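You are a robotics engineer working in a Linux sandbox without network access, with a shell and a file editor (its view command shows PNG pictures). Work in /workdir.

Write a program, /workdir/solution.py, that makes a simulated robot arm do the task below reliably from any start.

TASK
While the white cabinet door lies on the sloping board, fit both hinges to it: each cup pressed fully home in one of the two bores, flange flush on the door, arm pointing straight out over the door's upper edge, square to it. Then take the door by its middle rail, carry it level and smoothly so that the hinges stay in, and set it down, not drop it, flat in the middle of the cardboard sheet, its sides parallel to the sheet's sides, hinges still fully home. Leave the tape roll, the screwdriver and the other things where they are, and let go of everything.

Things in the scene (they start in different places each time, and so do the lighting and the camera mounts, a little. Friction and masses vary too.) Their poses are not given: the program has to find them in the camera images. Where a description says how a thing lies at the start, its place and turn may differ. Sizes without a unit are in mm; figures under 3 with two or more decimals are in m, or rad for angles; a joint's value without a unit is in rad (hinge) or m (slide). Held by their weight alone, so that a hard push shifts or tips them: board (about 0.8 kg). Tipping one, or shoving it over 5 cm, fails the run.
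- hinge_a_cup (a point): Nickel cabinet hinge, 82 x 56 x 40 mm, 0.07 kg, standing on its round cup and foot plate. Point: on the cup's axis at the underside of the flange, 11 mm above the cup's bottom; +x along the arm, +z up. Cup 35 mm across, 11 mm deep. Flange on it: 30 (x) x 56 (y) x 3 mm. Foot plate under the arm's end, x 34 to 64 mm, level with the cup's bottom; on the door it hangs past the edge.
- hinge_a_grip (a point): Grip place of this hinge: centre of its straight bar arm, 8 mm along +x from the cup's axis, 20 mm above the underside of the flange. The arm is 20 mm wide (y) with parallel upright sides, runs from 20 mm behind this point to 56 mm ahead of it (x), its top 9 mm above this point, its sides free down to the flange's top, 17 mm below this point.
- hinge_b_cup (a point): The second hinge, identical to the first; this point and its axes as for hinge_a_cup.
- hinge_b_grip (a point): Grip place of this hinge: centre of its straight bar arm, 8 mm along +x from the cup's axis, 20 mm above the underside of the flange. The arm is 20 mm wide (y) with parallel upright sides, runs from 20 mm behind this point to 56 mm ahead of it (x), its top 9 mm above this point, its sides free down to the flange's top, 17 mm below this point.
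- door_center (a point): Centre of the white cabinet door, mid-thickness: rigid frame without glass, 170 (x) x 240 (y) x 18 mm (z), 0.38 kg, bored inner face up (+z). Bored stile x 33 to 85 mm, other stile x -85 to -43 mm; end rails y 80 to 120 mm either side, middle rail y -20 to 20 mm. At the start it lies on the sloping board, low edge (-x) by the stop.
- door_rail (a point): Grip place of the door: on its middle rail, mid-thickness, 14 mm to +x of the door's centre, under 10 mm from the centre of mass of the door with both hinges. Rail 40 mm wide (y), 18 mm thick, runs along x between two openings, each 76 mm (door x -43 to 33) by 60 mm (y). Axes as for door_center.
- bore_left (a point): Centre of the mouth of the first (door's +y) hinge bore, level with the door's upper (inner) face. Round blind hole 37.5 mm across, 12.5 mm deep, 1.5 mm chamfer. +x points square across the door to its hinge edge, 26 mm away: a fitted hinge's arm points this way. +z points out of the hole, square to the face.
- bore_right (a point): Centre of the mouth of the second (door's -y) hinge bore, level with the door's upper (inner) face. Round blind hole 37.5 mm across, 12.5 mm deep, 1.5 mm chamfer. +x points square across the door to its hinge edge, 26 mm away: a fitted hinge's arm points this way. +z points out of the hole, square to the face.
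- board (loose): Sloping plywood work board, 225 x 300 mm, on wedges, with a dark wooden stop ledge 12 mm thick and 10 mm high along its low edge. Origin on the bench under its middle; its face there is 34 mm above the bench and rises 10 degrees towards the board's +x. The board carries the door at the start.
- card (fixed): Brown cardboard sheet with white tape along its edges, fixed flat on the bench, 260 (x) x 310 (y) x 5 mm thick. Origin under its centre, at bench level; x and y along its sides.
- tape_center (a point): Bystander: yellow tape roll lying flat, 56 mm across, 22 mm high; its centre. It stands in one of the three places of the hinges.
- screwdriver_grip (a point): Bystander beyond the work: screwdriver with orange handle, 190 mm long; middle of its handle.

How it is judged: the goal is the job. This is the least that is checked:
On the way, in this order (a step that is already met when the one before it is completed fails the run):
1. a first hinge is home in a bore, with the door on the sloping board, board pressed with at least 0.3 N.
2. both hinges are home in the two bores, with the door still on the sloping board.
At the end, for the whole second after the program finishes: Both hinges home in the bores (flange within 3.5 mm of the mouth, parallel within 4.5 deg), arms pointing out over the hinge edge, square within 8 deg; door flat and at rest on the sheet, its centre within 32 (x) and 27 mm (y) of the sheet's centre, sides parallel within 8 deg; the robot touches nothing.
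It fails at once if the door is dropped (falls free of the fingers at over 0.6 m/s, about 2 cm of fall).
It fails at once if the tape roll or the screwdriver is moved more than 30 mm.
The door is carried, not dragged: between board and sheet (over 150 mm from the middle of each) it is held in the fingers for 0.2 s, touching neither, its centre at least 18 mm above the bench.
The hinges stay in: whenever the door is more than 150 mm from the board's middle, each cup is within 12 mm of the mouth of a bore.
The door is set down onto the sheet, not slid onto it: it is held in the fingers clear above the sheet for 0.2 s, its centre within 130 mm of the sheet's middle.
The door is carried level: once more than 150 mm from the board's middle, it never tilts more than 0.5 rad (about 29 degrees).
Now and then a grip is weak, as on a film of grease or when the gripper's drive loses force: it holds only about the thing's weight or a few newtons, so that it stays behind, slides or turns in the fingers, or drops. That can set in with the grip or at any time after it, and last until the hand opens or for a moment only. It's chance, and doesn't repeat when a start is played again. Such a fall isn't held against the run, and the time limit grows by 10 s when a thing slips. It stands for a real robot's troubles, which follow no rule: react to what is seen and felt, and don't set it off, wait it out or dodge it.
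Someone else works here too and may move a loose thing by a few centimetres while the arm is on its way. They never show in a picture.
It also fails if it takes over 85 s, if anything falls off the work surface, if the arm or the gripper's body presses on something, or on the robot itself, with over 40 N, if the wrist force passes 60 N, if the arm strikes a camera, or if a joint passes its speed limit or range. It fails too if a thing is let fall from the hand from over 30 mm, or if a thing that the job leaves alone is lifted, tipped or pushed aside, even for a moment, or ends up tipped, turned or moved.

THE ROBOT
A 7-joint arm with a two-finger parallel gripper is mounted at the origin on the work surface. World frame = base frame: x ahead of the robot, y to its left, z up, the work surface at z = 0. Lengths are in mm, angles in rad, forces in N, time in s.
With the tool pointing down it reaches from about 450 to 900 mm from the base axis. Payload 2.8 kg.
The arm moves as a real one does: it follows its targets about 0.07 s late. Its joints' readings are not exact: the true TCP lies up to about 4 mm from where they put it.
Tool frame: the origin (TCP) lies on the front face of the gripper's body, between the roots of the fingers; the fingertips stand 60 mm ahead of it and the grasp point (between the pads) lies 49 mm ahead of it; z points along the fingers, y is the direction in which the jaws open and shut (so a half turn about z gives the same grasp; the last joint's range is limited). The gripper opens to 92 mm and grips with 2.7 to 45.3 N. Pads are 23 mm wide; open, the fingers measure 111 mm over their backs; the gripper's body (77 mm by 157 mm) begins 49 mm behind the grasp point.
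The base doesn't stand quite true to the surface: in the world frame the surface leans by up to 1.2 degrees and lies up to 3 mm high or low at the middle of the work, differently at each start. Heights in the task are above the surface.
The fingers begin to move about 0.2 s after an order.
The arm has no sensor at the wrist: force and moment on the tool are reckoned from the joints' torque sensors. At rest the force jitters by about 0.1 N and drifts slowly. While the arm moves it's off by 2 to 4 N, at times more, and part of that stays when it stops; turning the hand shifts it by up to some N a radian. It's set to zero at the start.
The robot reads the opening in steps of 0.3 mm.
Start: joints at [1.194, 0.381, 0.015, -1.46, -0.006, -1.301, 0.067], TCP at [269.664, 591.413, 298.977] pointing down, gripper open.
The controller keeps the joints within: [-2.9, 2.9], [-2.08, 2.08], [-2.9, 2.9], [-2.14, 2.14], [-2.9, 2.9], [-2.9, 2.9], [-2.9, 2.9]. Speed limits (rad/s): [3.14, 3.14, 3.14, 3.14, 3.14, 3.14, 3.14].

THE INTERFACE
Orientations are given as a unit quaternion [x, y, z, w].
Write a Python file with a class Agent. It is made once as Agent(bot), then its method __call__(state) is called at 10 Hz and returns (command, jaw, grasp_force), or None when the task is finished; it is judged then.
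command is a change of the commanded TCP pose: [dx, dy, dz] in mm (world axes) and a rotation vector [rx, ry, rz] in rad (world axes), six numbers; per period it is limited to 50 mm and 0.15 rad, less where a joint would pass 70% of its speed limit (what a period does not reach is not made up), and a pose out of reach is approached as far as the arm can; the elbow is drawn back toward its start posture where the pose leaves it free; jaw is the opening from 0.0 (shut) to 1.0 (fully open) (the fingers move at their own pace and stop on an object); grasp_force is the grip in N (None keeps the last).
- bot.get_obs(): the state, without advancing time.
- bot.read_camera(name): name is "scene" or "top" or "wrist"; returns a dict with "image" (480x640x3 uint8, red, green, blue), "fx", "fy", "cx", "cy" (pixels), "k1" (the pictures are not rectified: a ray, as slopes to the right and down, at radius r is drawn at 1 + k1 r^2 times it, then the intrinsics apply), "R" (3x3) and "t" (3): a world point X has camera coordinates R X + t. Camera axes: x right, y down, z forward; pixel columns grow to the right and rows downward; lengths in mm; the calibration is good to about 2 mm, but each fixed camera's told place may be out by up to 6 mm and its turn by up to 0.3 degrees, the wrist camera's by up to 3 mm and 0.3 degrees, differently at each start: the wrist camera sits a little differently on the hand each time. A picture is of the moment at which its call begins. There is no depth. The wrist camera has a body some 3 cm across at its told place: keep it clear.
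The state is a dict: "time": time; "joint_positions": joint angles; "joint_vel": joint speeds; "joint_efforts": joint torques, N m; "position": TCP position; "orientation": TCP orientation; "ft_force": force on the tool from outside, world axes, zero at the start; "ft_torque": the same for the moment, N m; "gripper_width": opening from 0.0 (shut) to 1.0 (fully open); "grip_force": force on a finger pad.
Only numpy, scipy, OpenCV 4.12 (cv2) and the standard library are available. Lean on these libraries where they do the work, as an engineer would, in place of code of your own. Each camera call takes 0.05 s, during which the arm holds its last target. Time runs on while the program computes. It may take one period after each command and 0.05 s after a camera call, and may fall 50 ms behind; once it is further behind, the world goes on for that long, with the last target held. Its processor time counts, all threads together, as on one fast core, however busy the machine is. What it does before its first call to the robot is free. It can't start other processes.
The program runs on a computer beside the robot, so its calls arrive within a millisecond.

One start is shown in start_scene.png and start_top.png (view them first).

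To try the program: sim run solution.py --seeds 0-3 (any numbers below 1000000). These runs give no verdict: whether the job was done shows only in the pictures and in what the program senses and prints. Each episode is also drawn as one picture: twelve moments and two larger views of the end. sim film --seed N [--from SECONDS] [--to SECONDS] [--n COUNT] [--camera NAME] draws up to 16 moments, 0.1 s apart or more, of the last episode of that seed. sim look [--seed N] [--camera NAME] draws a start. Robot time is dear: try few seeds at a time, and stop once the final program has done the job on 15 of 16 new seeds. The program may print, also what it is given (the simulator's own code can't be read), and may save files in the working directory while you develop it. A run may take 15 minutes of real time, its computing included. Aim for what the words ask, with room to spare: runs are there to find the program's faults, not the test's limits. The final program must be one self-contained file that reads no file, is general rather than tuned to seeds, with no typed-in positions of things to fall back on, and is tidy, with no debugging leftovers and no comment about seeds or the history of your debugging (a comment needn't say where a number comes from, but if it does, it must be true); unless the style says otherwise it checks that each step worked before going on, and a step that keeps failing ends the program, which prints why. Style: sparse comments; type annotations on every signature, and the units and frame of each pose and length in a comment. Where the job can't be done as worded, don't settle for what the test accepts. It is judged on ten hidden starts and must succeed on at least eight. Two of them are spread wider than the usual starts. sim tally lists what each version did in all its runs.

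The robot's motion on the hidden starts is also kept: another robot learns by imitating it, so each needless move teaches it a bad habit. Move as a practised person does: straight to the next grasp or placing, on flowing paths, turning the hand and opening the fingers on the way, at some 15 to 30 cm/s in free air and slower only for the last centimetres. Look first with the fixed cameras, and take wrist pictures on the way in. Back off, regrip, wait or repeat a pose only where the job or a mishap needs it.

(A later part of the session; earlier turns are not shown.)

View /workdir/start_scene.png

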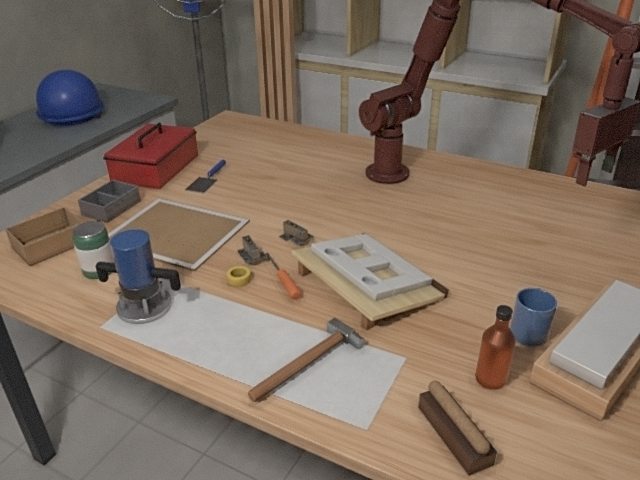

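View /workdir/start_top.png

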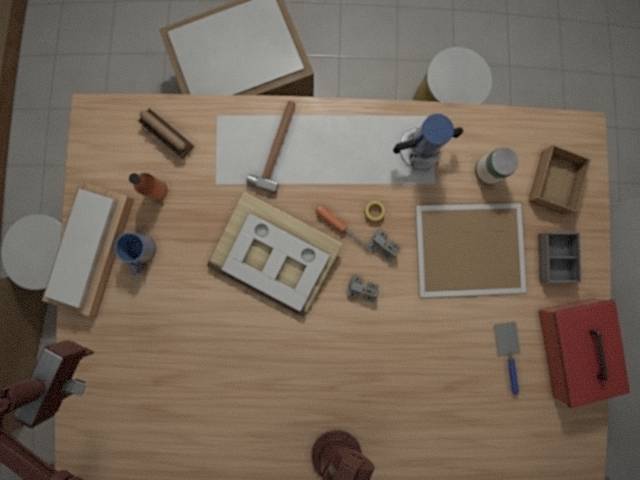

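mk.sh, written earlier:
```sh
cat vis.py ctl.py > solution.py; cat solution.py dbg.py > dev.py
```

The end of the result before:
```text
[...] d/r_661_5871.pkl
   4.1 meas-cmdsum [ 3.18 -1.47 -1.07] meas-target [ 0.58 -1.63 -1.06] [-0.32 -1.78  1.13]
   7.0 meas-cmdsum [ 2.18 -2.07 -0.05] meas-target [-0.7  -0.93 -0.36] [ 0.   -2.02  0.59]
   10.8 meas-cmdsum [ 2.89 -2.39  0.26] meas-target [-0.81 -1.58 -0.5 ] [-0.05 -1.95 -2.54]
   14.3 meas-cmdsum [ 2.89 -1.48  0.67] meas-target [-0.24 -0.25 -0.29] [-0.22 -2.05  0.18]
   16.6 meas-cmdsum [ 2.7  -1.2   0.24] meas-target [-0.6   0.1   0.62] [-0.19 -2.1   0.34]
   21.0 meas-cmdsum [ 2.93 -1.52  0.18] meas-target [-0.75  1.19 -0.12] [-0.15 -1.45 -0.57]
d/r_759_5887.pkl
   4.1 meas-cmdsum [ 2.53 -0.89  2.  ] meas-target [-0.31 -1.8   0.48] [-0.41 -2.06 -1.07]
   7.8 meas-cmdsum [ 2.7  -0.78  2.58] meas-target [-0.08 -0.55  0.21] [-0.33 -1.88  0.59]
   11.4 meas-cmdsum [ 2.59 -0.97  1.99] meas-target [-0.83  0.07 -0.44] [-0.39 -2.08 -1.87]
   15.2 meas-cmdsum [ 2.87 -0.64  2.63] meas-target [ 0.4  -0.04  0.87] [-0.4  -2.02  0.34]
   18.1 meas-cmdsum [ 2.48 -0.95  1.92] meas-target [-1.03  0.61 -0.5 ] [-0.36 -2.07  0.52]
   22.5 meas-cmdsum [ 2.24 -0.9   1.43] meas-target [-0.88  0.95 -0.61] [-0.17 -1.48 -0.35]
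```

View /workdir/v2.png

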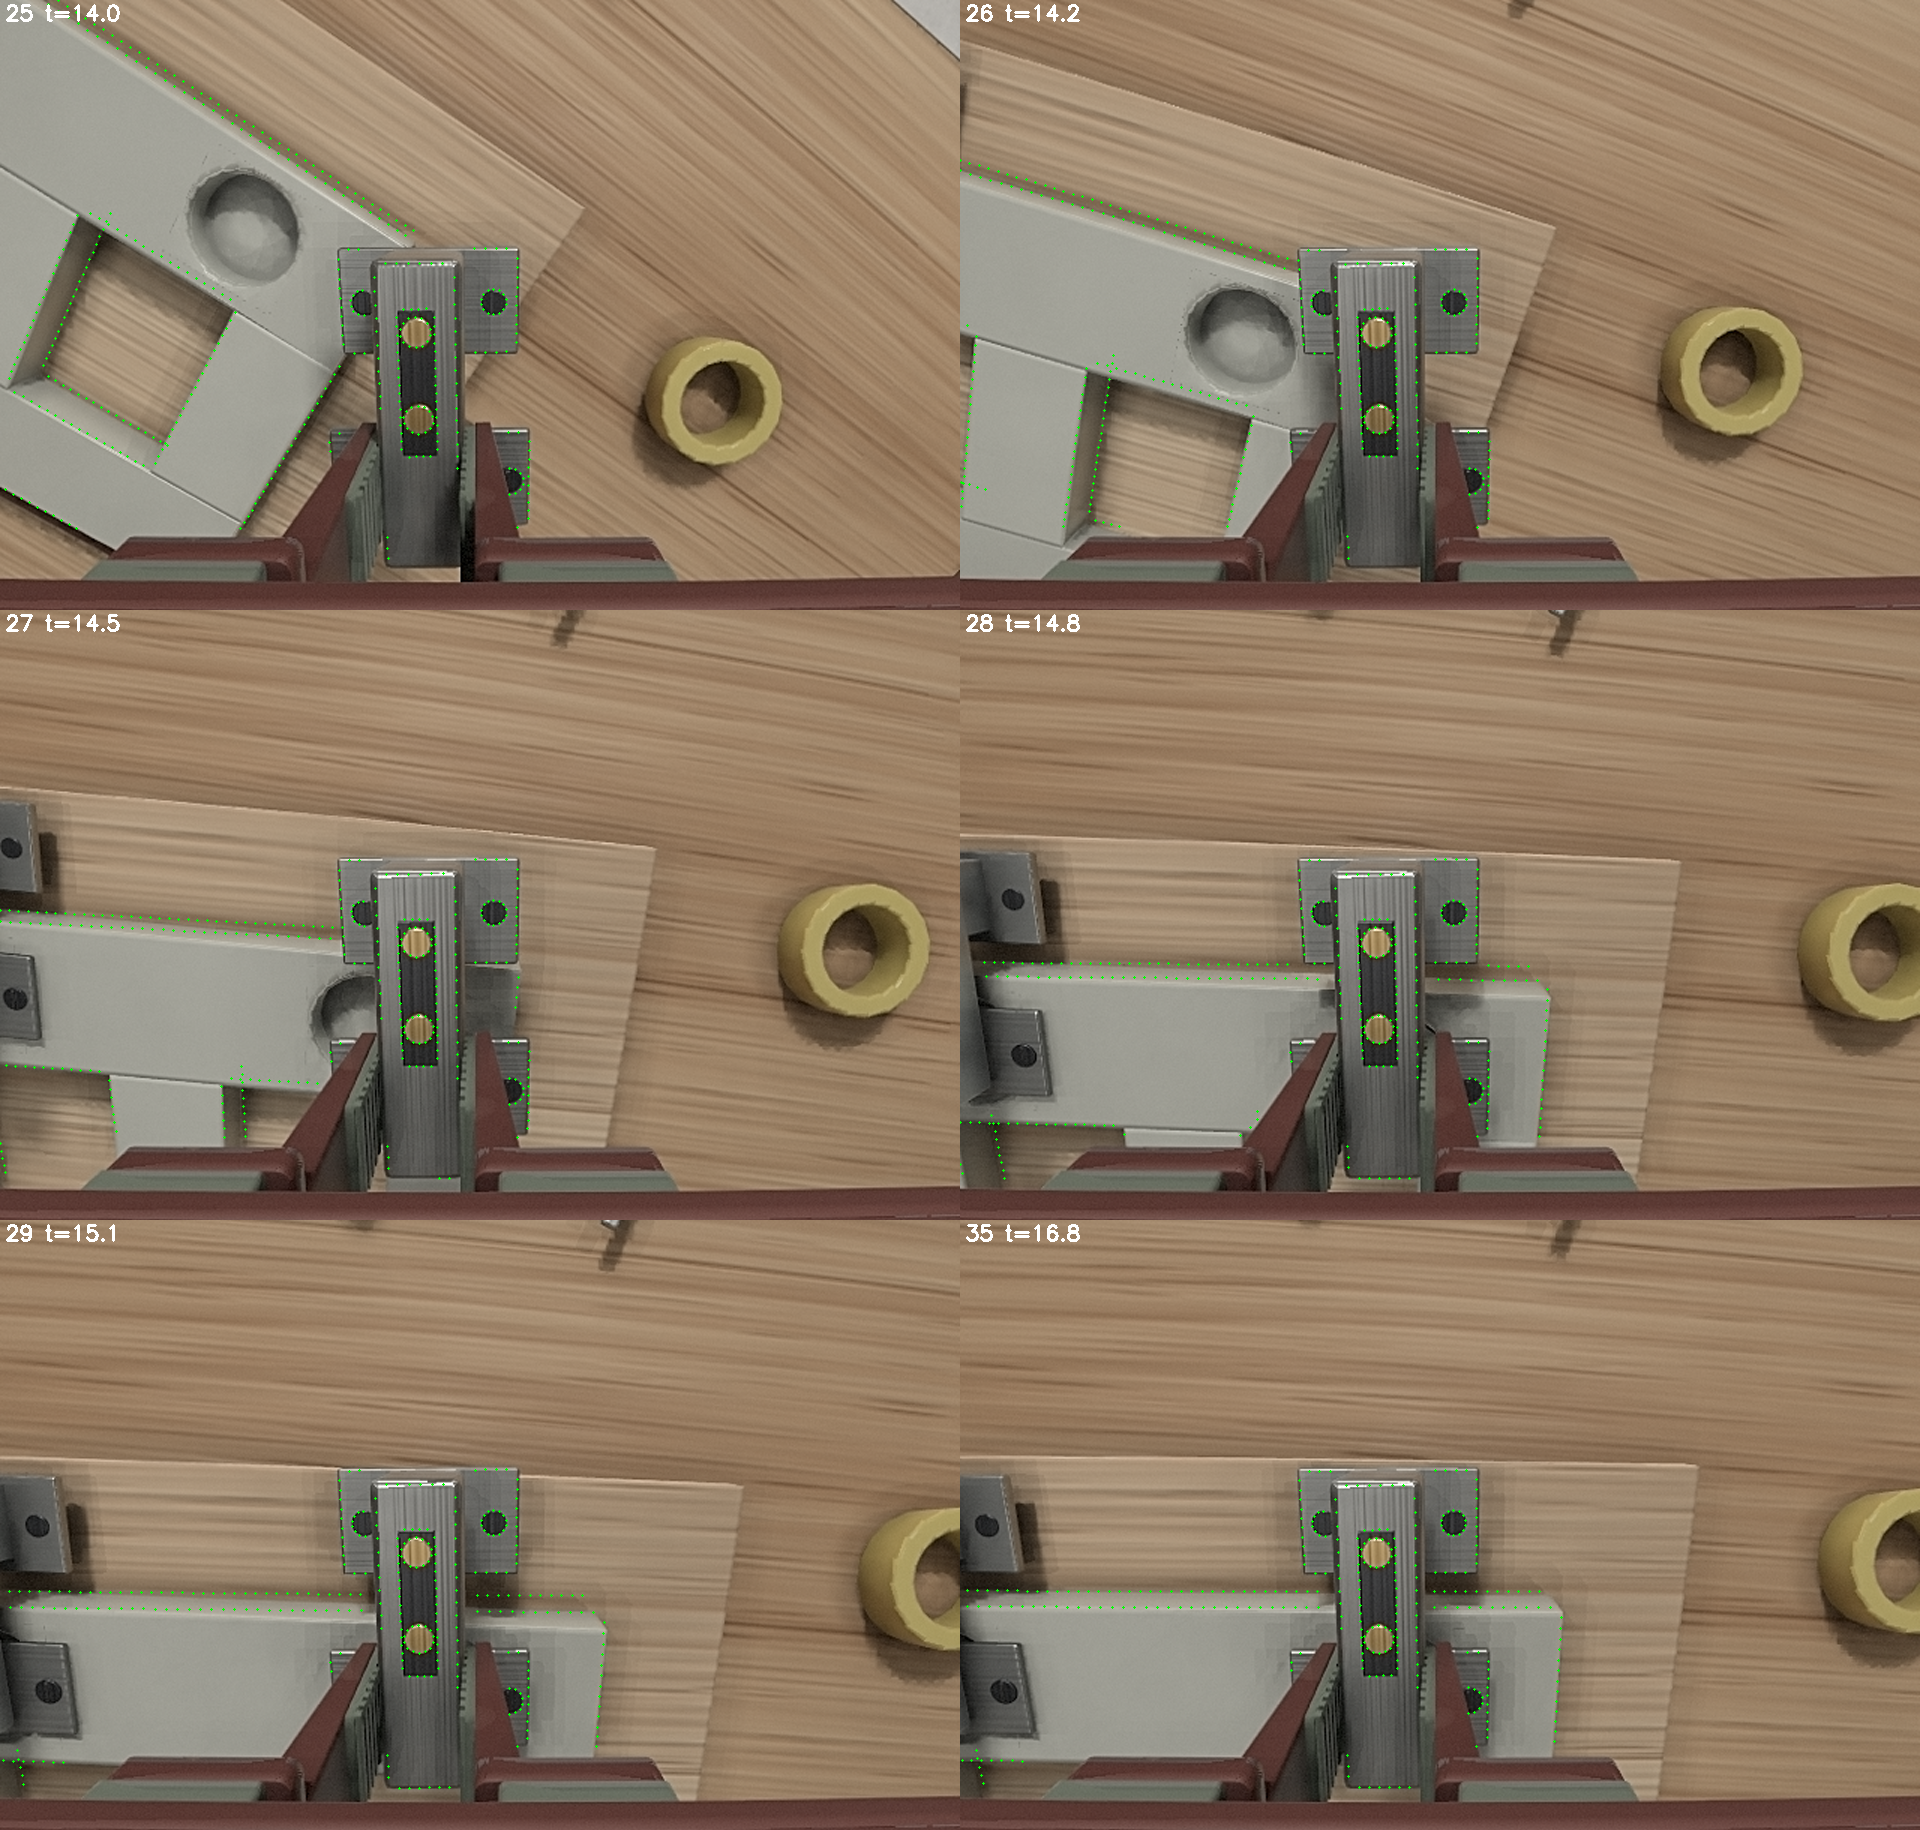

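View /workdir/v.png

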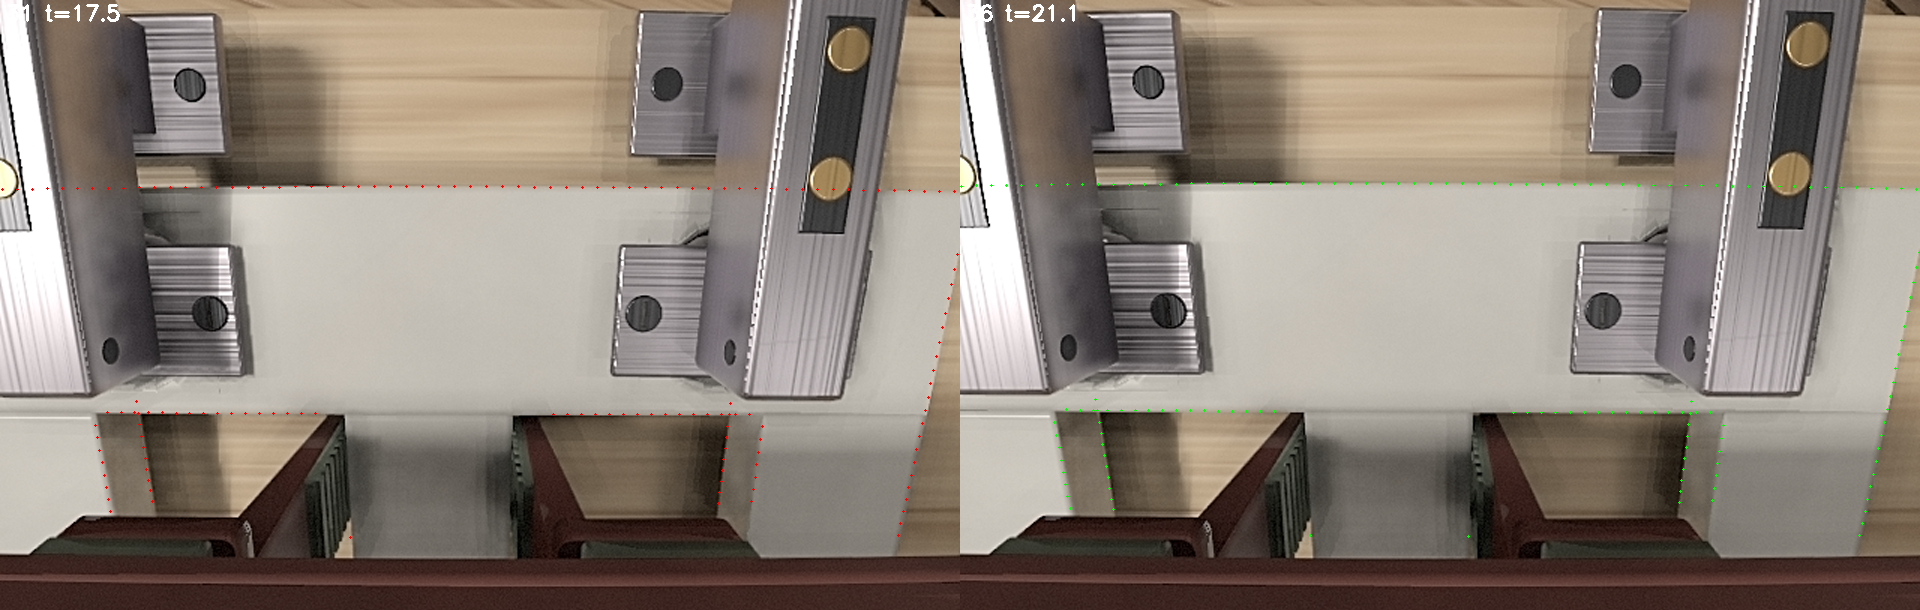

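```bash
cd /workdir; python3 - <<'E'
def rep(s,a,b):
    assert a in s,a
    return s.replace(a,b)
s=open('vis.py').read()
s=rep(s,"def in_sight(view: View, model: Model, frame: Array) -> Array:","def in_sight(view: View, model: Model, frame: Array, reach: int = 2) -> Array:")
a=s.index("        # Where a side wall shows");b=s.index("    if model.solid is not None:")
s=s[:a]+'''        # A side wall in sight has two edges; within one search's reach they count as one vague edge.
        sight = eye - edges[:, :3]
        width = (sight * edges[:, 6:9]).sum(1) * model.wall * view.focal[0] / sight[:, 2] ** 2
        wide = width > 2 * reach + 1
        thin, top, foot = edges[(width >= 0.7) & ~wide], edges[wide], edges[wide]
        thin[:, 2] -= 0.4 * model.wall
        top[:, :3] -= 0.4 * top[:, 6:9] + (0, 0, 0.3)
        foot[:, 2] -= model.wall
        foot[:, 9:12] = ANY
        thin[:, 12], top[:, 12], foot[:, 12] = 0.08, 0.4, 0.2
        edges = np.vstack([edges[width < 0.7], thin, top, foot, BORE_RIMS])
'''+s[b:]
s=rep(s,"edges = in_sight(view, model, frame)\n","edges = in_sight(view, model, frame, reach)\n")
s=rep(s,"mix: Sequence[float]) -> Array:\n    \"\"\"Edge samples round a disc","mix: Sequence[float], count: int = 14,\n         weight: float = 1.0) -> Array:\n    \"\"\"Edge samples round a disc").replace("np.pi, 14, endpoint","np.pi, count, endpoint").replace("c, s, 0, *mix, 1.0]","c, s, 0, *mix, weight]")
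s=rep(s,"DOOR = Model(","BORE_RIMS = np.vstack([disc(BORE_X, y, 8.0, 19.2, DARK, 36, 0.6) for y in (BORE_Y, -BORE_Y)])\nDOOR = Model(")
open('vis.py','w').write(s)
s=open('ctl.py').read()
s=rep(s,"(6, 4, 3) if known.count else (12, 6, 3, 3))","(5, 3, 2) if known.count else (12, 6, 3, 2))").replace("(12, 7, 4, 3))","(12, 7, 4, 3, 2))")
s=rep(s,'''                if again.support > fit.support + 0.1 and again.count >= 70:
''','''                moved = np.linalg.norm(twist(inv(known.pose) @ again.pose) * (1, 1, 0, 0, 0, 90))
                if again.support > fit.support + 0.1 and again.count >= 70 and (moved > 6 or fit.support < FAIR_FIT):
''')
a=s.index("    def loaded_door");b=s.index("    def recover_door")
s=s[:a]+s[b:]
s=rep(s,"seen = held.see(view, hand, scene.loaded_door(view))","held.see(scene.masked(view, scene.door.pose), hand, DOOR)").replace("(not seen or sunk > 4 or turned > 0.12)","(sunk > 5 or turned > 0.15)")
a=s.index("        recent = np.ptp");b=s.index("        aim = target")
s=s[:a]+'''        moved = np.ptp(targets[times > self.time - 0.45], axis=0)
        sway = 0.03 * np.linalg.norm(moved[:3]) + 0.15 * np.linalg.norm(moved[:2]) + 15 * np.linalg.norm(moved[3:])
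        slack = np.r_[0.3 + sway + 0.1 * moved[:3], [0.004 + 0.15 * np.linalg.norm(moved[3:]) + sway / 2000] * 3]
        lost -= np.clip(lost, -slack, slack)
'''+s[b:]
s=rep(s,"self.trail[-8:]","self.trail[-12:]")
s=rep(s,'''    def hold(self''','''    def settle(self) -> None:
        """At rest and unloaded, take the measured pose for the commanded one."""
        self.target = to_vector(self.hand, self.target[5])
        self.trail = [(self.time - PERIOD, self.target), (self.time, self.target)]

    def hold(self''')
s=rep(s,'''            raise Mishap("the grip is weak")
''','''            raise Mishap("the grip is weak")
        self.settle()
''')
s=rep(s,"yield self.step(path.at(t) + path.progress(t) * shift)","yield self.step(path.at(t) + path.progress(t) * shift, left > -0.3)")
s=rep(s,"        cap[0] = 10.0\n","        cap = np.where(s > s[-1] - route.entry, np.minimum(cap, route.entry_speed), cap)\n        cap[0] = 10.0\n")
s=rep(s,"    end_speed: float = 25.0","    entry_speed: float = np.inf  # mm/s\n    end_speed: float = 25.0")
s=s.replace("17, end_speed=7)","18, entry_speed=32, end_speed=7)")
open('ctl.py','w').write(s)
E
sh mk.sh
cat > f.py <<'E'
from dv import *
import solution as S, sys
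rng=np.random.default_rng(0);allsup=[];bad=0;n=0;tm=[]
def scene(door,hs):
    sc=S.Scene.__new__(S.Scene);sc.door=door;sc.hinges=hs;sc.bench=np.eye(4);sc.bench_known=True;sc.top_errors=[];sc.bores=S.BORES;return sc
for f in sorted(glob.glob('d/r_*.pkl')):
    tag=f[4:-4];d=load(tag);P=d['pics'];est=None;out=[];hd=[]
    t_end=[float(l.split()[0]) for l in d['txt'] if 'place_door' in l];t_end=t_end[0] if t_end else 99
    for i,c in enumerate(P):
        ev={e[0]:e for e in c['ev']}
        if 'heldD' in ev:
            e=ev['heldD'];v=S.View(c,S.View(c).camera@d['mount']);v.hidden=np.unpackbits(e[5]).reshape(480,640)
            for b in S.BORES: v.hide(e[2]@b,S.HINGE_HULLS)
            r=S.refine(v,S.DOOR,S.Estimate(e[2],S.IN_HAND),(6,3,2));o=twist(inv(e[2])@r.pose);hd.append(f"{r.support:.2f}/{o[2]:.1f}/{np.degrees(o[4]):.1f}")
        if 'door' not in ev or c['st']['time']>t_end or not ev['door'][4]: continue
        e=ev['door'];v=S.View(c,S.View(c).camera@d['mount']);v.hidden=np.unpackbits(e[5]).reshape(480,640)
        if est is None: est=S.Estimate(e[2],spread((5,5,5),(1,1,2)));T0=e[2]
        far=[S.Estimate(pose((0,0,0)),np.eye(6)) for _ in range(2)]
        sc=scene(est,far);ok=sc.see_door(v);est=sc.door
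        if ok: allsup.append(est.support)
        if 'heldH' in ev:
            H=ev['heldH'][2];o=min((twist(inv(est.pose@b)@H) for b in S.BORES),key=lambda o:np.linalg.norm(o[:3]))
            if o[2]<3 and np.linalg.norm(o[:2])<5: out.append((o[:3].round(1),np.degrees(twist(inv(T0)@est.pose)[3:]).round(1)))
            if ok and len(sys.argv)>1 and np.linalg.norm(o[:2])<60 and o[2]>10:
                a=rng.uniform(0,6.28);D=pose((35*np.cos(a),35*np.sin(a),0),(0,0,rng.uniform(-.15,.15)))
                sc=scene(S.Estimate(est.pose@D,est.cov,1,200),far);t=time.process_time();ok=sc.see_door(v);tm.append(time.process_time()-t);n+=1
                err=np.linalg.norm(((sc.door.pose-est.pose)@[59,70*np.sign((inv(est.pose)@H)[1,3]),9,1])[:2])
                if not ok or err>1.5: print('   moved test',i,ok,round(err,1),round(sc.door.support,2),est.count)
    print(tag,*[f'{a}{b}' for a,b in out],'heldD',*hd[:4])
print(np.percentile(allsup,[0,5,25,50]),n,np.max(tm or [0]))
E
python3 f.py 1
```

```text
312_5802 [-0.7  0.3 -2.3][ 0.2 -0.4  0. ] [-0.3 -0.4 -0.6][0.2 0.  0.2] heldD 0.87/-0.1/-0.3 0.92/-0.4/-0.1 0.78/0.9/0.1
   moved test 13 False 34.4 1 202
   moved test 25 False 44.7 1 133
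426_5864 [0.1 0.  0.2][-0.1  0.7 -0.1] [-0.5 -0.3 -0.1][-0.1  1.1  0.2] heldD 0.83/0.2/0.4 0.88/-0.0/-0.6 0.88/0.0/-0.7
   moved test 16 False 43.8 1 194
   moved test 27 False 39.3 1 159
570_5839 [-1.1  0.7  0.4][ 0.1  0.4 -0.1] [-0.   0.4  0. ][0.1 0.8 0.3] heldD 0.84/-0.9/-1.3 0.74/-0.6/-1.0 0.87/-0.4/-1.3 0.89/-0.3/-1.1
   moved test 15 False 41.1 1 179
   moved test 16 True 4.7 0.74 195
   moved test 28 False 31.4 1 134
   moved test 29 True 1.9 0.86 108
   moved test 30 False 37.8 1 115
   moved test 32 False 37.2 1 115
   moved test 34 False 37.1 1 127
   moved test 35 False 23.1 1 113
   moved test 45 False 36.0 1 130
597_5798 [-0.1  0.3  0.1][ 0.1  0.  -0.4] [0.4 0.5 1.3][0.1 0.3 0.6] heldD 0.85/-0.4/-0.8 0.87/-0.4/-0.6 0.57/-0.6/-1.2
   moved test 12 False 35.5 1 189
   moved test 24 False 33.4 1 114
649_5704 [ 0.2 -0.6  0.2][-0.3 -0.5 -0.1] [-0.1 -0.1  0.1][-0.2 -0.4  0.2] heldD 0.90/-0.4/-0.6 0.90/-0.2/-0.2 0.93/-0.2/-0.5 0.96/-0.4/-0.9
   moved test 10 True 10.8 0.67 114
661_5871 [-1.4 -0.6 -0.1][ 0.1 -0.3 -0.2] [-0.9 -0.4  0.5][ 0.1 -0.2  0.1] heldD 0.82/0.1/0.5 0.84/0.3/0.3
   moved test 9 True 1.6 0.72 312
   moved test 12 False 26.3 1 203
   moved test 13 True 8.7 0.61 172
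   moved test 15 False 31.2 1 201
   moved test 26 True 1.9 0.64 137
   moved test 29 False 31.0 1 132
759_5887 [-0.4 -0.7  0.4][-0.3  0.9 -0.2] [ 0.1 -0.9  0.4][-0.2  0.5  0.2] heldD 0.90/-0.0/-0.8 0.87/0.1/0.2
[0.56 0.72 0.85 0.9 ] 59 0.0465961210000001
```

```bash
cd /workdir; python3 - <<'E'
def rep(s,a,b):
    assert a in s,a
    return s.replace(a,b)
s=open('vis.py').read()
a=s.index('    [Layer(9, "grey", 0.5');b=s.index("    170, bevel")
s=s[:a]+'''    [Layer(9, "grey", 1.0, [(33, 85, -120, 120), (-85, -43, -120, 120), (-43, 33, 80, 120), (-43, 33, -20, 20),
                            (-43, 33, -120, -80)], [(-110, 110, -145, 145)])],
'''+s[b:].replace("170, bevel","182, bevel")
s=rep(s,"np.float32(0.3)","np.float32(0.5)")
open('vis.py','w').write(s)
s=open('ctl.py').read()
s=rep(s,"(0.08, 0.08, 0.12)","(0.04, 0.04, 0.1)")
s=rep(s,'''        edges = in_sight(clear, DOOR, known.pose)
        if len(edges) < 70 or (np.abs(edges[:, 3]) > 0.7).sum() < 8:
''','''        if len(in_sight(clear, DOOR, known.pose)) < 70:
''')
s=rep(s,"(64, 64), np.radians(np.arange(-20, 21, 4)), 4, 3)","(64, 64), np.radians(np.arange(-18, 19, 3)), 3, 3)")
s=rep(s,"        if fit.support < GOOD_FIT:\n            loose","        if fit.support < GOOD_FIT - 0.05:\n            loose")
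open('ctl.py','w').write(s)
E
sh mk.sh; python3 f.py 1
cat > b.py <<'E'
from dv import *
import solution as S
D=[pickle.load(open(f'd/s{k}.pkl','rb'))['top'] for k in range(16)]
base=dict(D[4]);
for f in sorted(glob.glob('pics/look_*.png'),key=lambda s:int(s[10:-4])): D.append({**base,'image':cv2.imread(f)[...,::-1].copy()})
ims=[];sc_=[];o=S.search
def srch(v,m,*a):
    r=o(v,m,*a);sc_.append(r[0][0]);return r
S.search=srch
for k,d in enumerate(D):
    v=S.View(d);sc=S.Scene.__new__(S.Scene);t=time.process_time();sc.survey(v);t=time.process_time()-t
    im=v.image[...,::-1].copy()
    for m,T in((S.DOOR,sc.door.pose),(S.CARD,sc.card)):
        for u in v.project(T,m.edges[::2,:3]): im[int(round(u[1])),int(round(u[0]))]=(0,255,0)
    for h in sc.hinges:
        u=(v.project(h.pose,np.array([[0,0,29.],[90,0,29]]))).astype(int);cv2.arrowedLine(im,tuple(u[0]),tuple(u[1]),(0,0,255),1)
    ims.append(im[165:365,160:550])
print(np.min(np.reshape(sc_,(-1,3)),0),t)
ims+=[ims[0]*0]*1
cv2.imwrite('v.png',np.vstack([np.hstack(ims[i:i+6]) for i in range(0,78,6)]))
E
python3 b.py
```

View /workdir/v.png

```text
312_5802 [-0.7  0.3 -2.3][ 0.2 -0.5  0.1] [-0.4 -0.5 -0.9][ 0.2 -0.3  0.2] heldD 0.87/-0.1/-0.3 0.92/-0.4/-0.1 0.78/0.9/0.1
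   moved test 24 False 37.9 1 101
426_5864 [0.1 0.1 0.1][-0.1  0.7 -0.1] [-0.6 -0.3 -0.2][-0.1  0.9  0.2] heldD 0.83/0.2/0.4 0.88/-0.0/-0.6 0.88/0.0/-0.7
   moved test 15 True 2.2 0.8 236
   moved test 28 False 39.0 1 130
570_5839 [-1.1  0.7  0.4][ 0.1  0.2 -0.1] [-0.1  0.3 -0.2][0.1 0.5 0.3] heldD 0.84/-0.9/-1.3 0.74/-0.6/-1.0 0.87/-0.4/-1.3 0.89/-0.3/-1.1
   moved test 13 False 32.3 1 177
   moved test 16 True 4.7 0.74 195
   moved test 28 False 31.4 1 134
   moved test 29 False 28.0 1 108
   moved test 30 False 37.8 1 115
   moved test 32 False 37.2 1 115
   moved test 34 False 37.0 1 128
   moved test 35 False 23.1 1 113
   moved test 45 False 36.0 1 130
597_5798 [-0.1  0.3  0.1][ 0.1 -0.1 -0.4] [0.4 0.4 1.1][0.  0.1 0.6] heldD 0.85/-0.4/-0.8 0.87/-0.4/-0.6 0.57/-0.6/-1.2
   moved test 12 True 6.4 0.56 189
   moved test 24 False 33.4 1 114
649_5704 [ 0.2 -0.6  0.2][-0.3 -0.6 -0.1] [-0.1 -0.2 -0. ][-0.2 -0.5  0.1] heldD 0.90/-0.4/-0.6 0.90/-0.2/-0.2 0.93/-0.2/-0.5 0.96/-0.4/-0.9
   moved test 10 False 25.7 1 114
   moved test 13 False 22.2 1 191
661_5871 [-1.4 -0.6 -0.1][ 0.2 -0.3 -0.2] [-0.9 -0.4  0.5][ 0.1 -0.2  0. ] heldD 0.82/0.1/0.5 0.84/0.3/0.3
   moved test 9 True 1.7 0.73 312
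   moved test 12 True 5.1 0.77 203
   moved test 13 True 8.9 0.63 172
   moved test 28 False 34.8 1 121
759_5887 [-0.4 -0.6  0.2][-0.2  0.9 -0.2] [ 0.3 -0.8  0.6][-0.2  0.6  0.2] heldD 0.90/-0.0/-0.8 0.87/0.1/0.2
[0.56 0.73 0.85 0.9 ] 59 0.053570378999999946
[0.45 0.21 0.88] 0.7965075540000015
```

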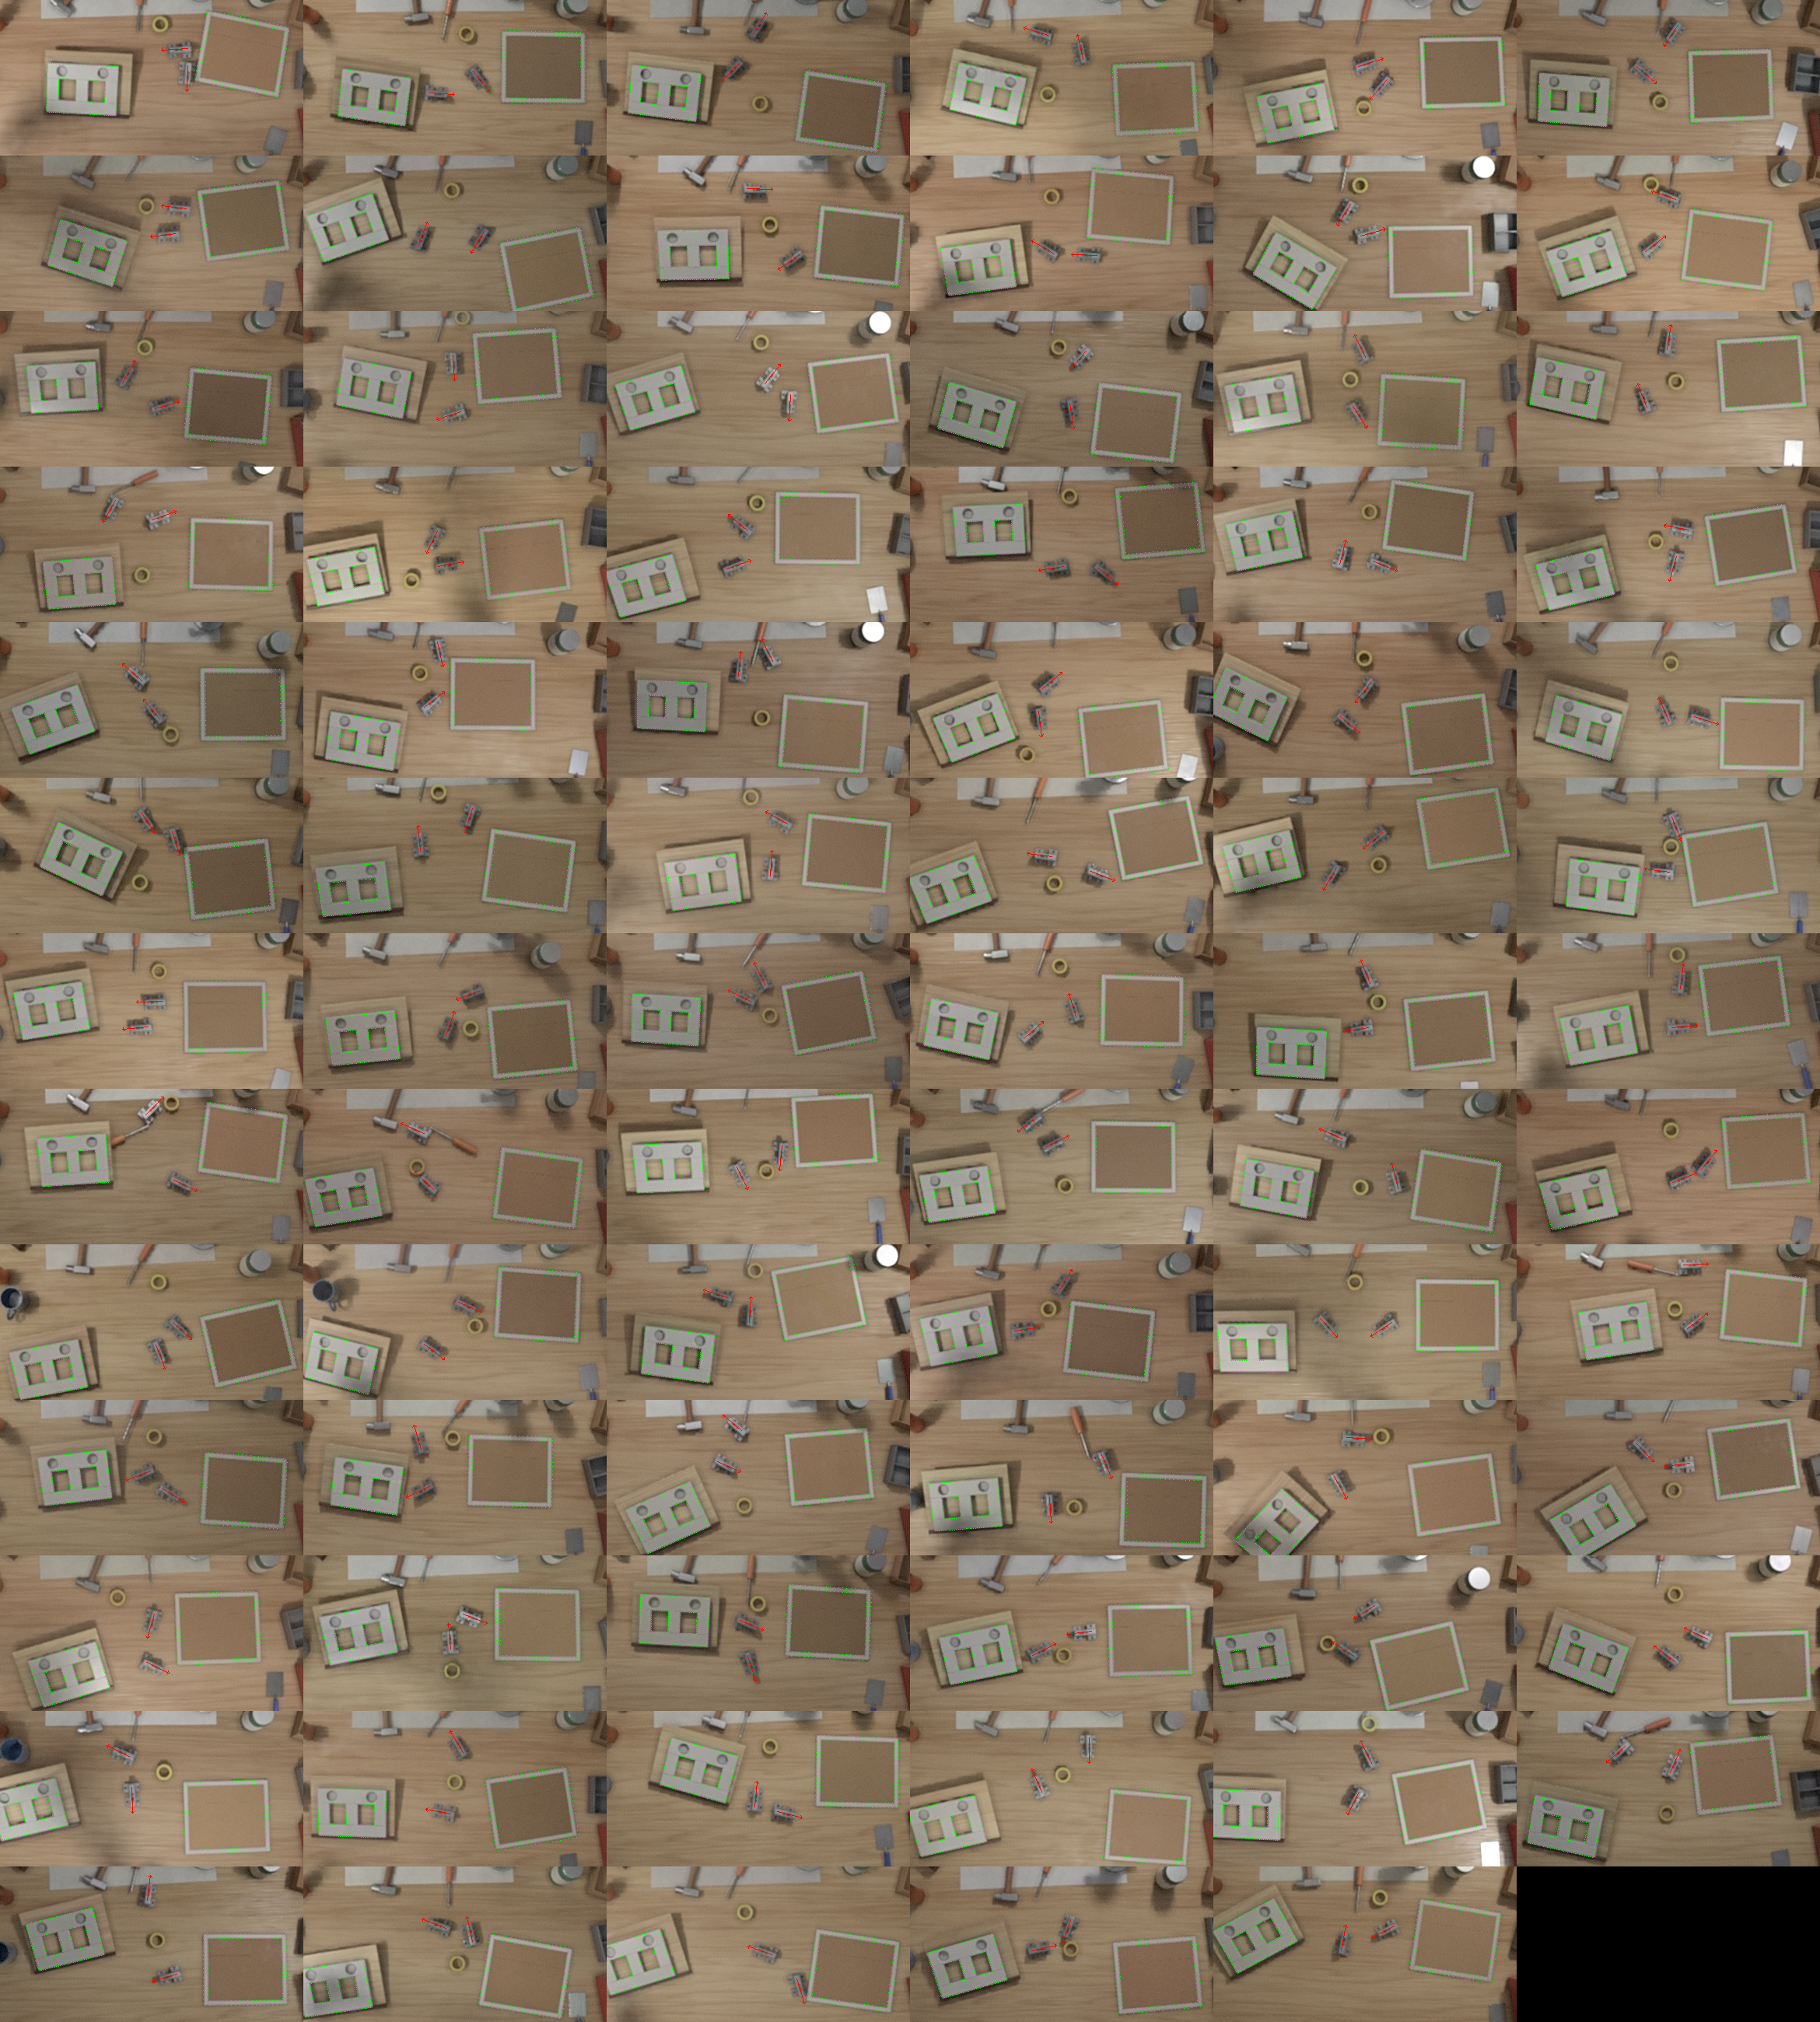

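```bash
cd /workdir; python3 - <<'E'
def rep(s,a,b):
    assert a in s,a
    return s.replace(a,b)
s=open('ctl.py').read()
s=rep(s,"if score < 0.15:","if score < 0.12:").replace("if score < 0.2:","if score < 0.25:")
s=rep(s,"(5, 3, 2) if known.count else (12, 6, 3, 2))","(5, 3, 2) if known.cov[0, 0] < 3 else (12, 6, 3, 2))")
s=rep(s,'''def to_vector(''','''class Unseen(Lost):
    """The goal of a move did not show in the pictures."""


def to_vector(''').replace('raise Lost("the goal is not in sight")','raise Unseen("the goal is not in sight")')
a=s.index("        for _ in range(3):\n            if not (yield from arm.travel(goal, route, look, self.feel))");b=s.index('        raise Mishap("the cup does not go home")')
s=s[:a]+'''        for retreat in (0, 50, 110):
            if retreat:
                yield from arm.back_off(retreat)
                scene.door.cov = spread((3, 3, 2), (0.5, 0.5, 1.5))
                see_both()
                route = replace(route, rise=0, height=0)
            try:
                if not (yield from arm.travel(goal, route, look, self.feel)):
                    yield from arm.press(3, 5, 6)
            except Unseen:
                continue
            see_both()
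            if scene.is_home(index):
                yield from arm.release(HINGE_OPENING)
                self.held = None
                return
            print(f"At {arm.time:.1f} s the cup is not home.")
'''+s[b:]
open('ctl.py','w').write(s)
s=open('vis.py').read().replace("dataclass, field","dataclass, field, replace");open('vis.py','w').write(s)
E
cat > g.py <<'E'
from dv import *
import sys
for tag in sys.argv[1:]:
    d=pickle.load(open(f'd/r_{tag}.pkl','rb'));L=d['log'];ev=[(float(l.split()[0]),l.split()[1]) for l in d['txt'] if ' pic ' not in l]+[(L[-1][0]['time'],'end')]
    print(tag,[f'{b[0]-a[0]:.1f}' for a,b in zip(ev,ev[1:])])
    for a,b in zip(ev,ev[1:]):
        seg=[l for l in L if a[0]<l[0]['time']<=b[0]+.01 and l[2] is not None]
        if a[1] in('insert_hinge','pick_door','pick_hinge') and seg:
            import solution as S
            G=S.to_pose(seg[-3][2]);o=np.array([(inv(G)@tool(l[0])@[0,0,49,1])[:3] for l in seg[:-3]][-14:])[::-1]
            k=np.argsort(o[:,2]);print('  ',a[1],*[np.array([np.interp(h,o[k,2],o[k,j]) for j in(0,1)]).round(1) for h in((14,11,8,2) if a[1][0]=='i' else (25,15,8,3))],'maxF',max(np.linalg.norm(l[0]['ft_force']-seg[-12][0]['ft_force']) for l in seg[-12:]).round(1))
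E
mv d/r_* old/; sh mk.sh; sim run dev.py --seeds 20-25 | tee o.txt | grep -v drawn; python3 g.py $(grep -o 'tag [0-9_]*' o.txt | cut -c5-)
```

```text
seed 20: ran (23.95 s, 0.45 s of it while the program computed)
  peaks (forces smoothed over 0.04 s; joint_speed as a share of its limit): {'wrist_N': 7.95, 'joint_speed': 0.67}; upsets: ['hinge_a was moved 26 mm at 2.9 s']
  printed:
    Done: both hinges are home and the door lies on the sheet.
    tag 418_5671 maxcpu 0.169 door [-0.5 -0.7 -0.2][0.3 0.5 0.1] toperr [-0.  1.] [-2.  1.] [-25.  20.]
    hinges [-1.1 -0.6  0.6][0.6 0.2 0.5] [-1.  -0.5 -0.5][-0.1  0.   0.3] seats [ 0.8 -0.7  0.2] [ 0.3 -0.5 -1.6]
seed 21: ran (23.62 s, 0.38 s of it while the program computed)
  peaks (forces smoothed over 0.04 s; joint_speed as a share of its limit): {'wrist_N': 9.39, 'joint_speed': 0.56}
  printed:
    Done: both hinges are home and the door lies on the sheet.
    tag 598_5942 maxcpu 0.154 door [0.7 1.  3.5][0.2 1.1 0.1] toperr [ -5. -10.] [-8. -9.] [-7. -6.]
    hinges [-1.  -0.4  0.4][0.6 0.3 0.2] [-0.7 -0.6  0.4][-0.3  0.3 -0.1] seats [ 1.   0.1 -0.1] [ 0.6  0.2 -0.3]
seed 22: ran (26.33 s, 0.43 s of it while the program computed)
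  peaks (forces smoothed over 0.04 s; joint_speed as a share of its limit): {'wrist_N': 7.06, 'joint_speed': 0.46}
  printed:
    Done: both hinges are home and the door lies on the sheet.
    tag 794_5760 maxcpu 0.181 door [1.  0.4 2. ][-0.4  0.7 -0.2] toperr [ 2. -1.] [ 2. -4.] [-0.  0.]
    hinges [-1.1 -0.7 -0.1][0.2 0.2 0.1] [-1.  -0.5  0.5][-0.5  0.2 -0.3] seats [ 1.1 -0.3  0. ] [0.3 0.1 0.7]
seed 23: ran (27.05 s, 0.4 s of it while the program computed)
  peaks (forces smoothed over 0.04 s; joint_speed as a share of its limit): {'wrist_N': 9.16, 'joint_speed': 0.48}; upsets: ['hinge_a was moved 27 mm at 1.9 s']
  printed:
    Done: both hinges are home and the door lies on the sheet.
    tag 486_5656 maxcpu 0.182 door [-0.4  0.2 -4.2][ 0.6 -0.1  0. ] toperr [-3.  0.] [18. 16.] [-3.  1.]
    hinges [-1.2  0.5 -0.1][0.5 0.2 0.2] [-1.2  0.5  0.3][-0.4  0.3 -0. ] seats [0.6 1.1 0.4] [0.7 0.8 0.9]
seed 24: ran (24.7 s, 0.4 s of it while the program computed)
  peaks (forces smoothed over 0.04 s; joint_speed as a share of its limit): {'wrist_N': 7.78, 'joint_speed': 0.32}; upsets: ['hinge_a was moved 35 mm at 1.9 s']
  printed:
    Done: both hinges are home and the door lies on the sheet.
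    tag 721_5812 maxcpu 0.188 door [-0.8  0.3  1.6][ 0.2  0.4 -0.1] toperr [  5. -10.] [-30. -24.] [ 1. -9.]
    hinges [-1.2  0.1 -0.3][ 0.1  0.4 -0.3] [-1.1 -0.5  0.4][-0.   0.1 -0.3] seats [-0.5  0.5 -0. ] [ 0.9  0.1 -0.3]
seed 25: ran (21.41 s, 0.61 s of it while the program computed)
  peaks (forces smoothed over 0.04 s; joint_speed as a share of its limit): {'wrist_N': 10.4, 'joint_speed': 0.52}
  printed:
    Done: both hinges are home and the door lies on the sheet.
    tag 720_5574 maxcpu 0.185 door [1.1 0.2 2. ][-0.2 -0.6 -0.4] toperr [ 2. -1.] [ 2. -1.] [ 1. -1.]
    hinges [-0.8 -0.6  0.1][ 0.3 -0.2  0.2] [-0.9 -0.4  0.5][-0.3 -0.  -0.2] seats [1.1 0.1 0.1] [0.9 0.  1. ]
6 run
418_5671 ['3.6', '3.5', '3.4', '4.0', '1.9', '5.6']
   pick_hinge [-1.3 -1.1] [-0.7 -1.2] [-0.4 -0.3] [-0.4 -0. ] maxF 2.7
   insert_hinge [ 2.1 -0.3] [ 2.2 -0.2] [ 1.5 -0.4] [ 1.  -0.6] maxF 9.1
   pick_hinge [-1.1 -0.3] [-1.1 -1.3] [-0.4 -0.8] [-0.1 -0.2] maxF 3.0
   insert_hinge [ 0.8 -0.9] [ 0.7 -0.6] [ 0.7 -0.5] [ 1.1 -0.5] maxF 2.4
   pick_door [ 49.7 -70.2] [1.3 0. ] [ 1.  -0.1] [ 0.9 -0.3] maxF 2.5
598_5942 ['3.5', '3.4', '3.3', '4.7', '1.8', '5.1']
   pick_hinge [ 2.9 -1.4] [ 3.2 -1.5] [ 3.4 -1.2] [ 3.2 -1.2] maxF 5.5
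   insert_hinge [1.  0.2] [0.8 0.1] [0.5 0. ] [0.9 0.1] maxF 7.5
   pick_hinge [-0.5 -0.2] [-1.1 -0.2] [-0.7 -0.4] [-0.5 -0.6] maxF 1.9
   insert_hinge [0.9 0.9] [0.7 0.5] [0.6 0.2] [0.5 0.1] maxF 10.2
   pick_door [ 28.7 -40.5] [0.7 1.5] [0.4 1. ] [0.4 0.9] maxF 4.2
794_5760 ['3.8', '3.7', '4.2', '5.1', '1.9', '5.8']
   pick_hinge [ 2.  -3.5] [ 1.5 -2.8] [ 0.8 -2.2] [ 0.5 -2. ] maxF 2.8
   insert_hinge [1.9 1.1] [2.2 1. ] [1.3 0.5] [ 1.  -0.1] maxF 6.3
   pick_hinge [-0.8 -1.9] [-0.9 -2.4] [-0.6 -2.3] [ 0.  -1.4] maxF 2.9
   insert_hinge [0.3 0.8] [0.3 0.2] [ 0.  -0.1] [-0.6 -0.2] maxF 5.3
   pick_door [ 50.8 -70.1] [0.9 1. ] [0.6 0.5] [0.7 0.2] maxF 1.6
486_5656 ['3.5', '3.8', '4.5', '5.4', '1.9', '6.1']
   pick_hinge [ 0.3 -0.4] [0.9 0.6] [0.4 0.3] [0.4 0.1] maxF 3.9
   insert_hinge [1.8 1.6] [1.1 1.2] [0.5 0.9] [0.5 1.1] maxF 9.5
   pick_hinge [-1.5 -0.6] [-1.6 -1.4] [-0.6 -0.4] [0.3 0.2] maxF 3.9
   insert_hinge [1.6 0.3] [1.5 0.1] [1.  0.2] [0.6 0.4] maxF 5.0
   pick_door [ 50.3 -69.9] [1.9 0.4] [1.5 0.2] [1.2 0.4] maxF 5.5
721_5812 ['3.5', '4.2', '3.4', '4.2', '2.0', '5.6']
   pick_hinge [-0.9  0.9] [-1.5  1.2] [-1.1  1.2] [-0.9  1.2] maxF 4.8
   insert_hinge [ 2.1 -0.4] [ 1.7 -0.9] [ 1.1 -0.6] [0.7 0.5] maxF 3.2
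   pick_hinge [-0.9  2.4] [-2.7  1.3] [-1.4  1.6] [-0.3  1.3] maxF 5.7
   insert_hinge [1.2 0.2] [1.  0.1] [ 0.8 -0. ] [0.9 0.1] maxF 8.1
   pick_door [ 28.1 -38.3] [  8.6 -10.1] [ 1.4 -0.4] [ 1.4 -0.7] maxF 3.0
720_5574 ['3.8', '3.3', '2.6', '2.9', '1.9', '4.8']
   pick_hinge [ 2.1 -1.6] [ 2.7 -1.7] [ 1.9 -1.6] [ 1.6 -1.6] maxF 5.0
   insert_hinge [1.  0.9] [0.9 0.6] [0.7 0.3] [1.  0.1] maxF 12.3
   pick_hinge [ 0.3 -0.2] [ 0.5 -0.4] [0.8 0.3] [0.9 0.5] maxF 3.3
   insert_hinge [1.1 1.2] [1.1 0.6] [0.9 0.3] [ 0.9 -0. ] maxF 5.5
   pick_door [ 50.8 -69.9] [1.2 1.1] [0.7 1.4] [0.5 1.5] maxF 2.6
```

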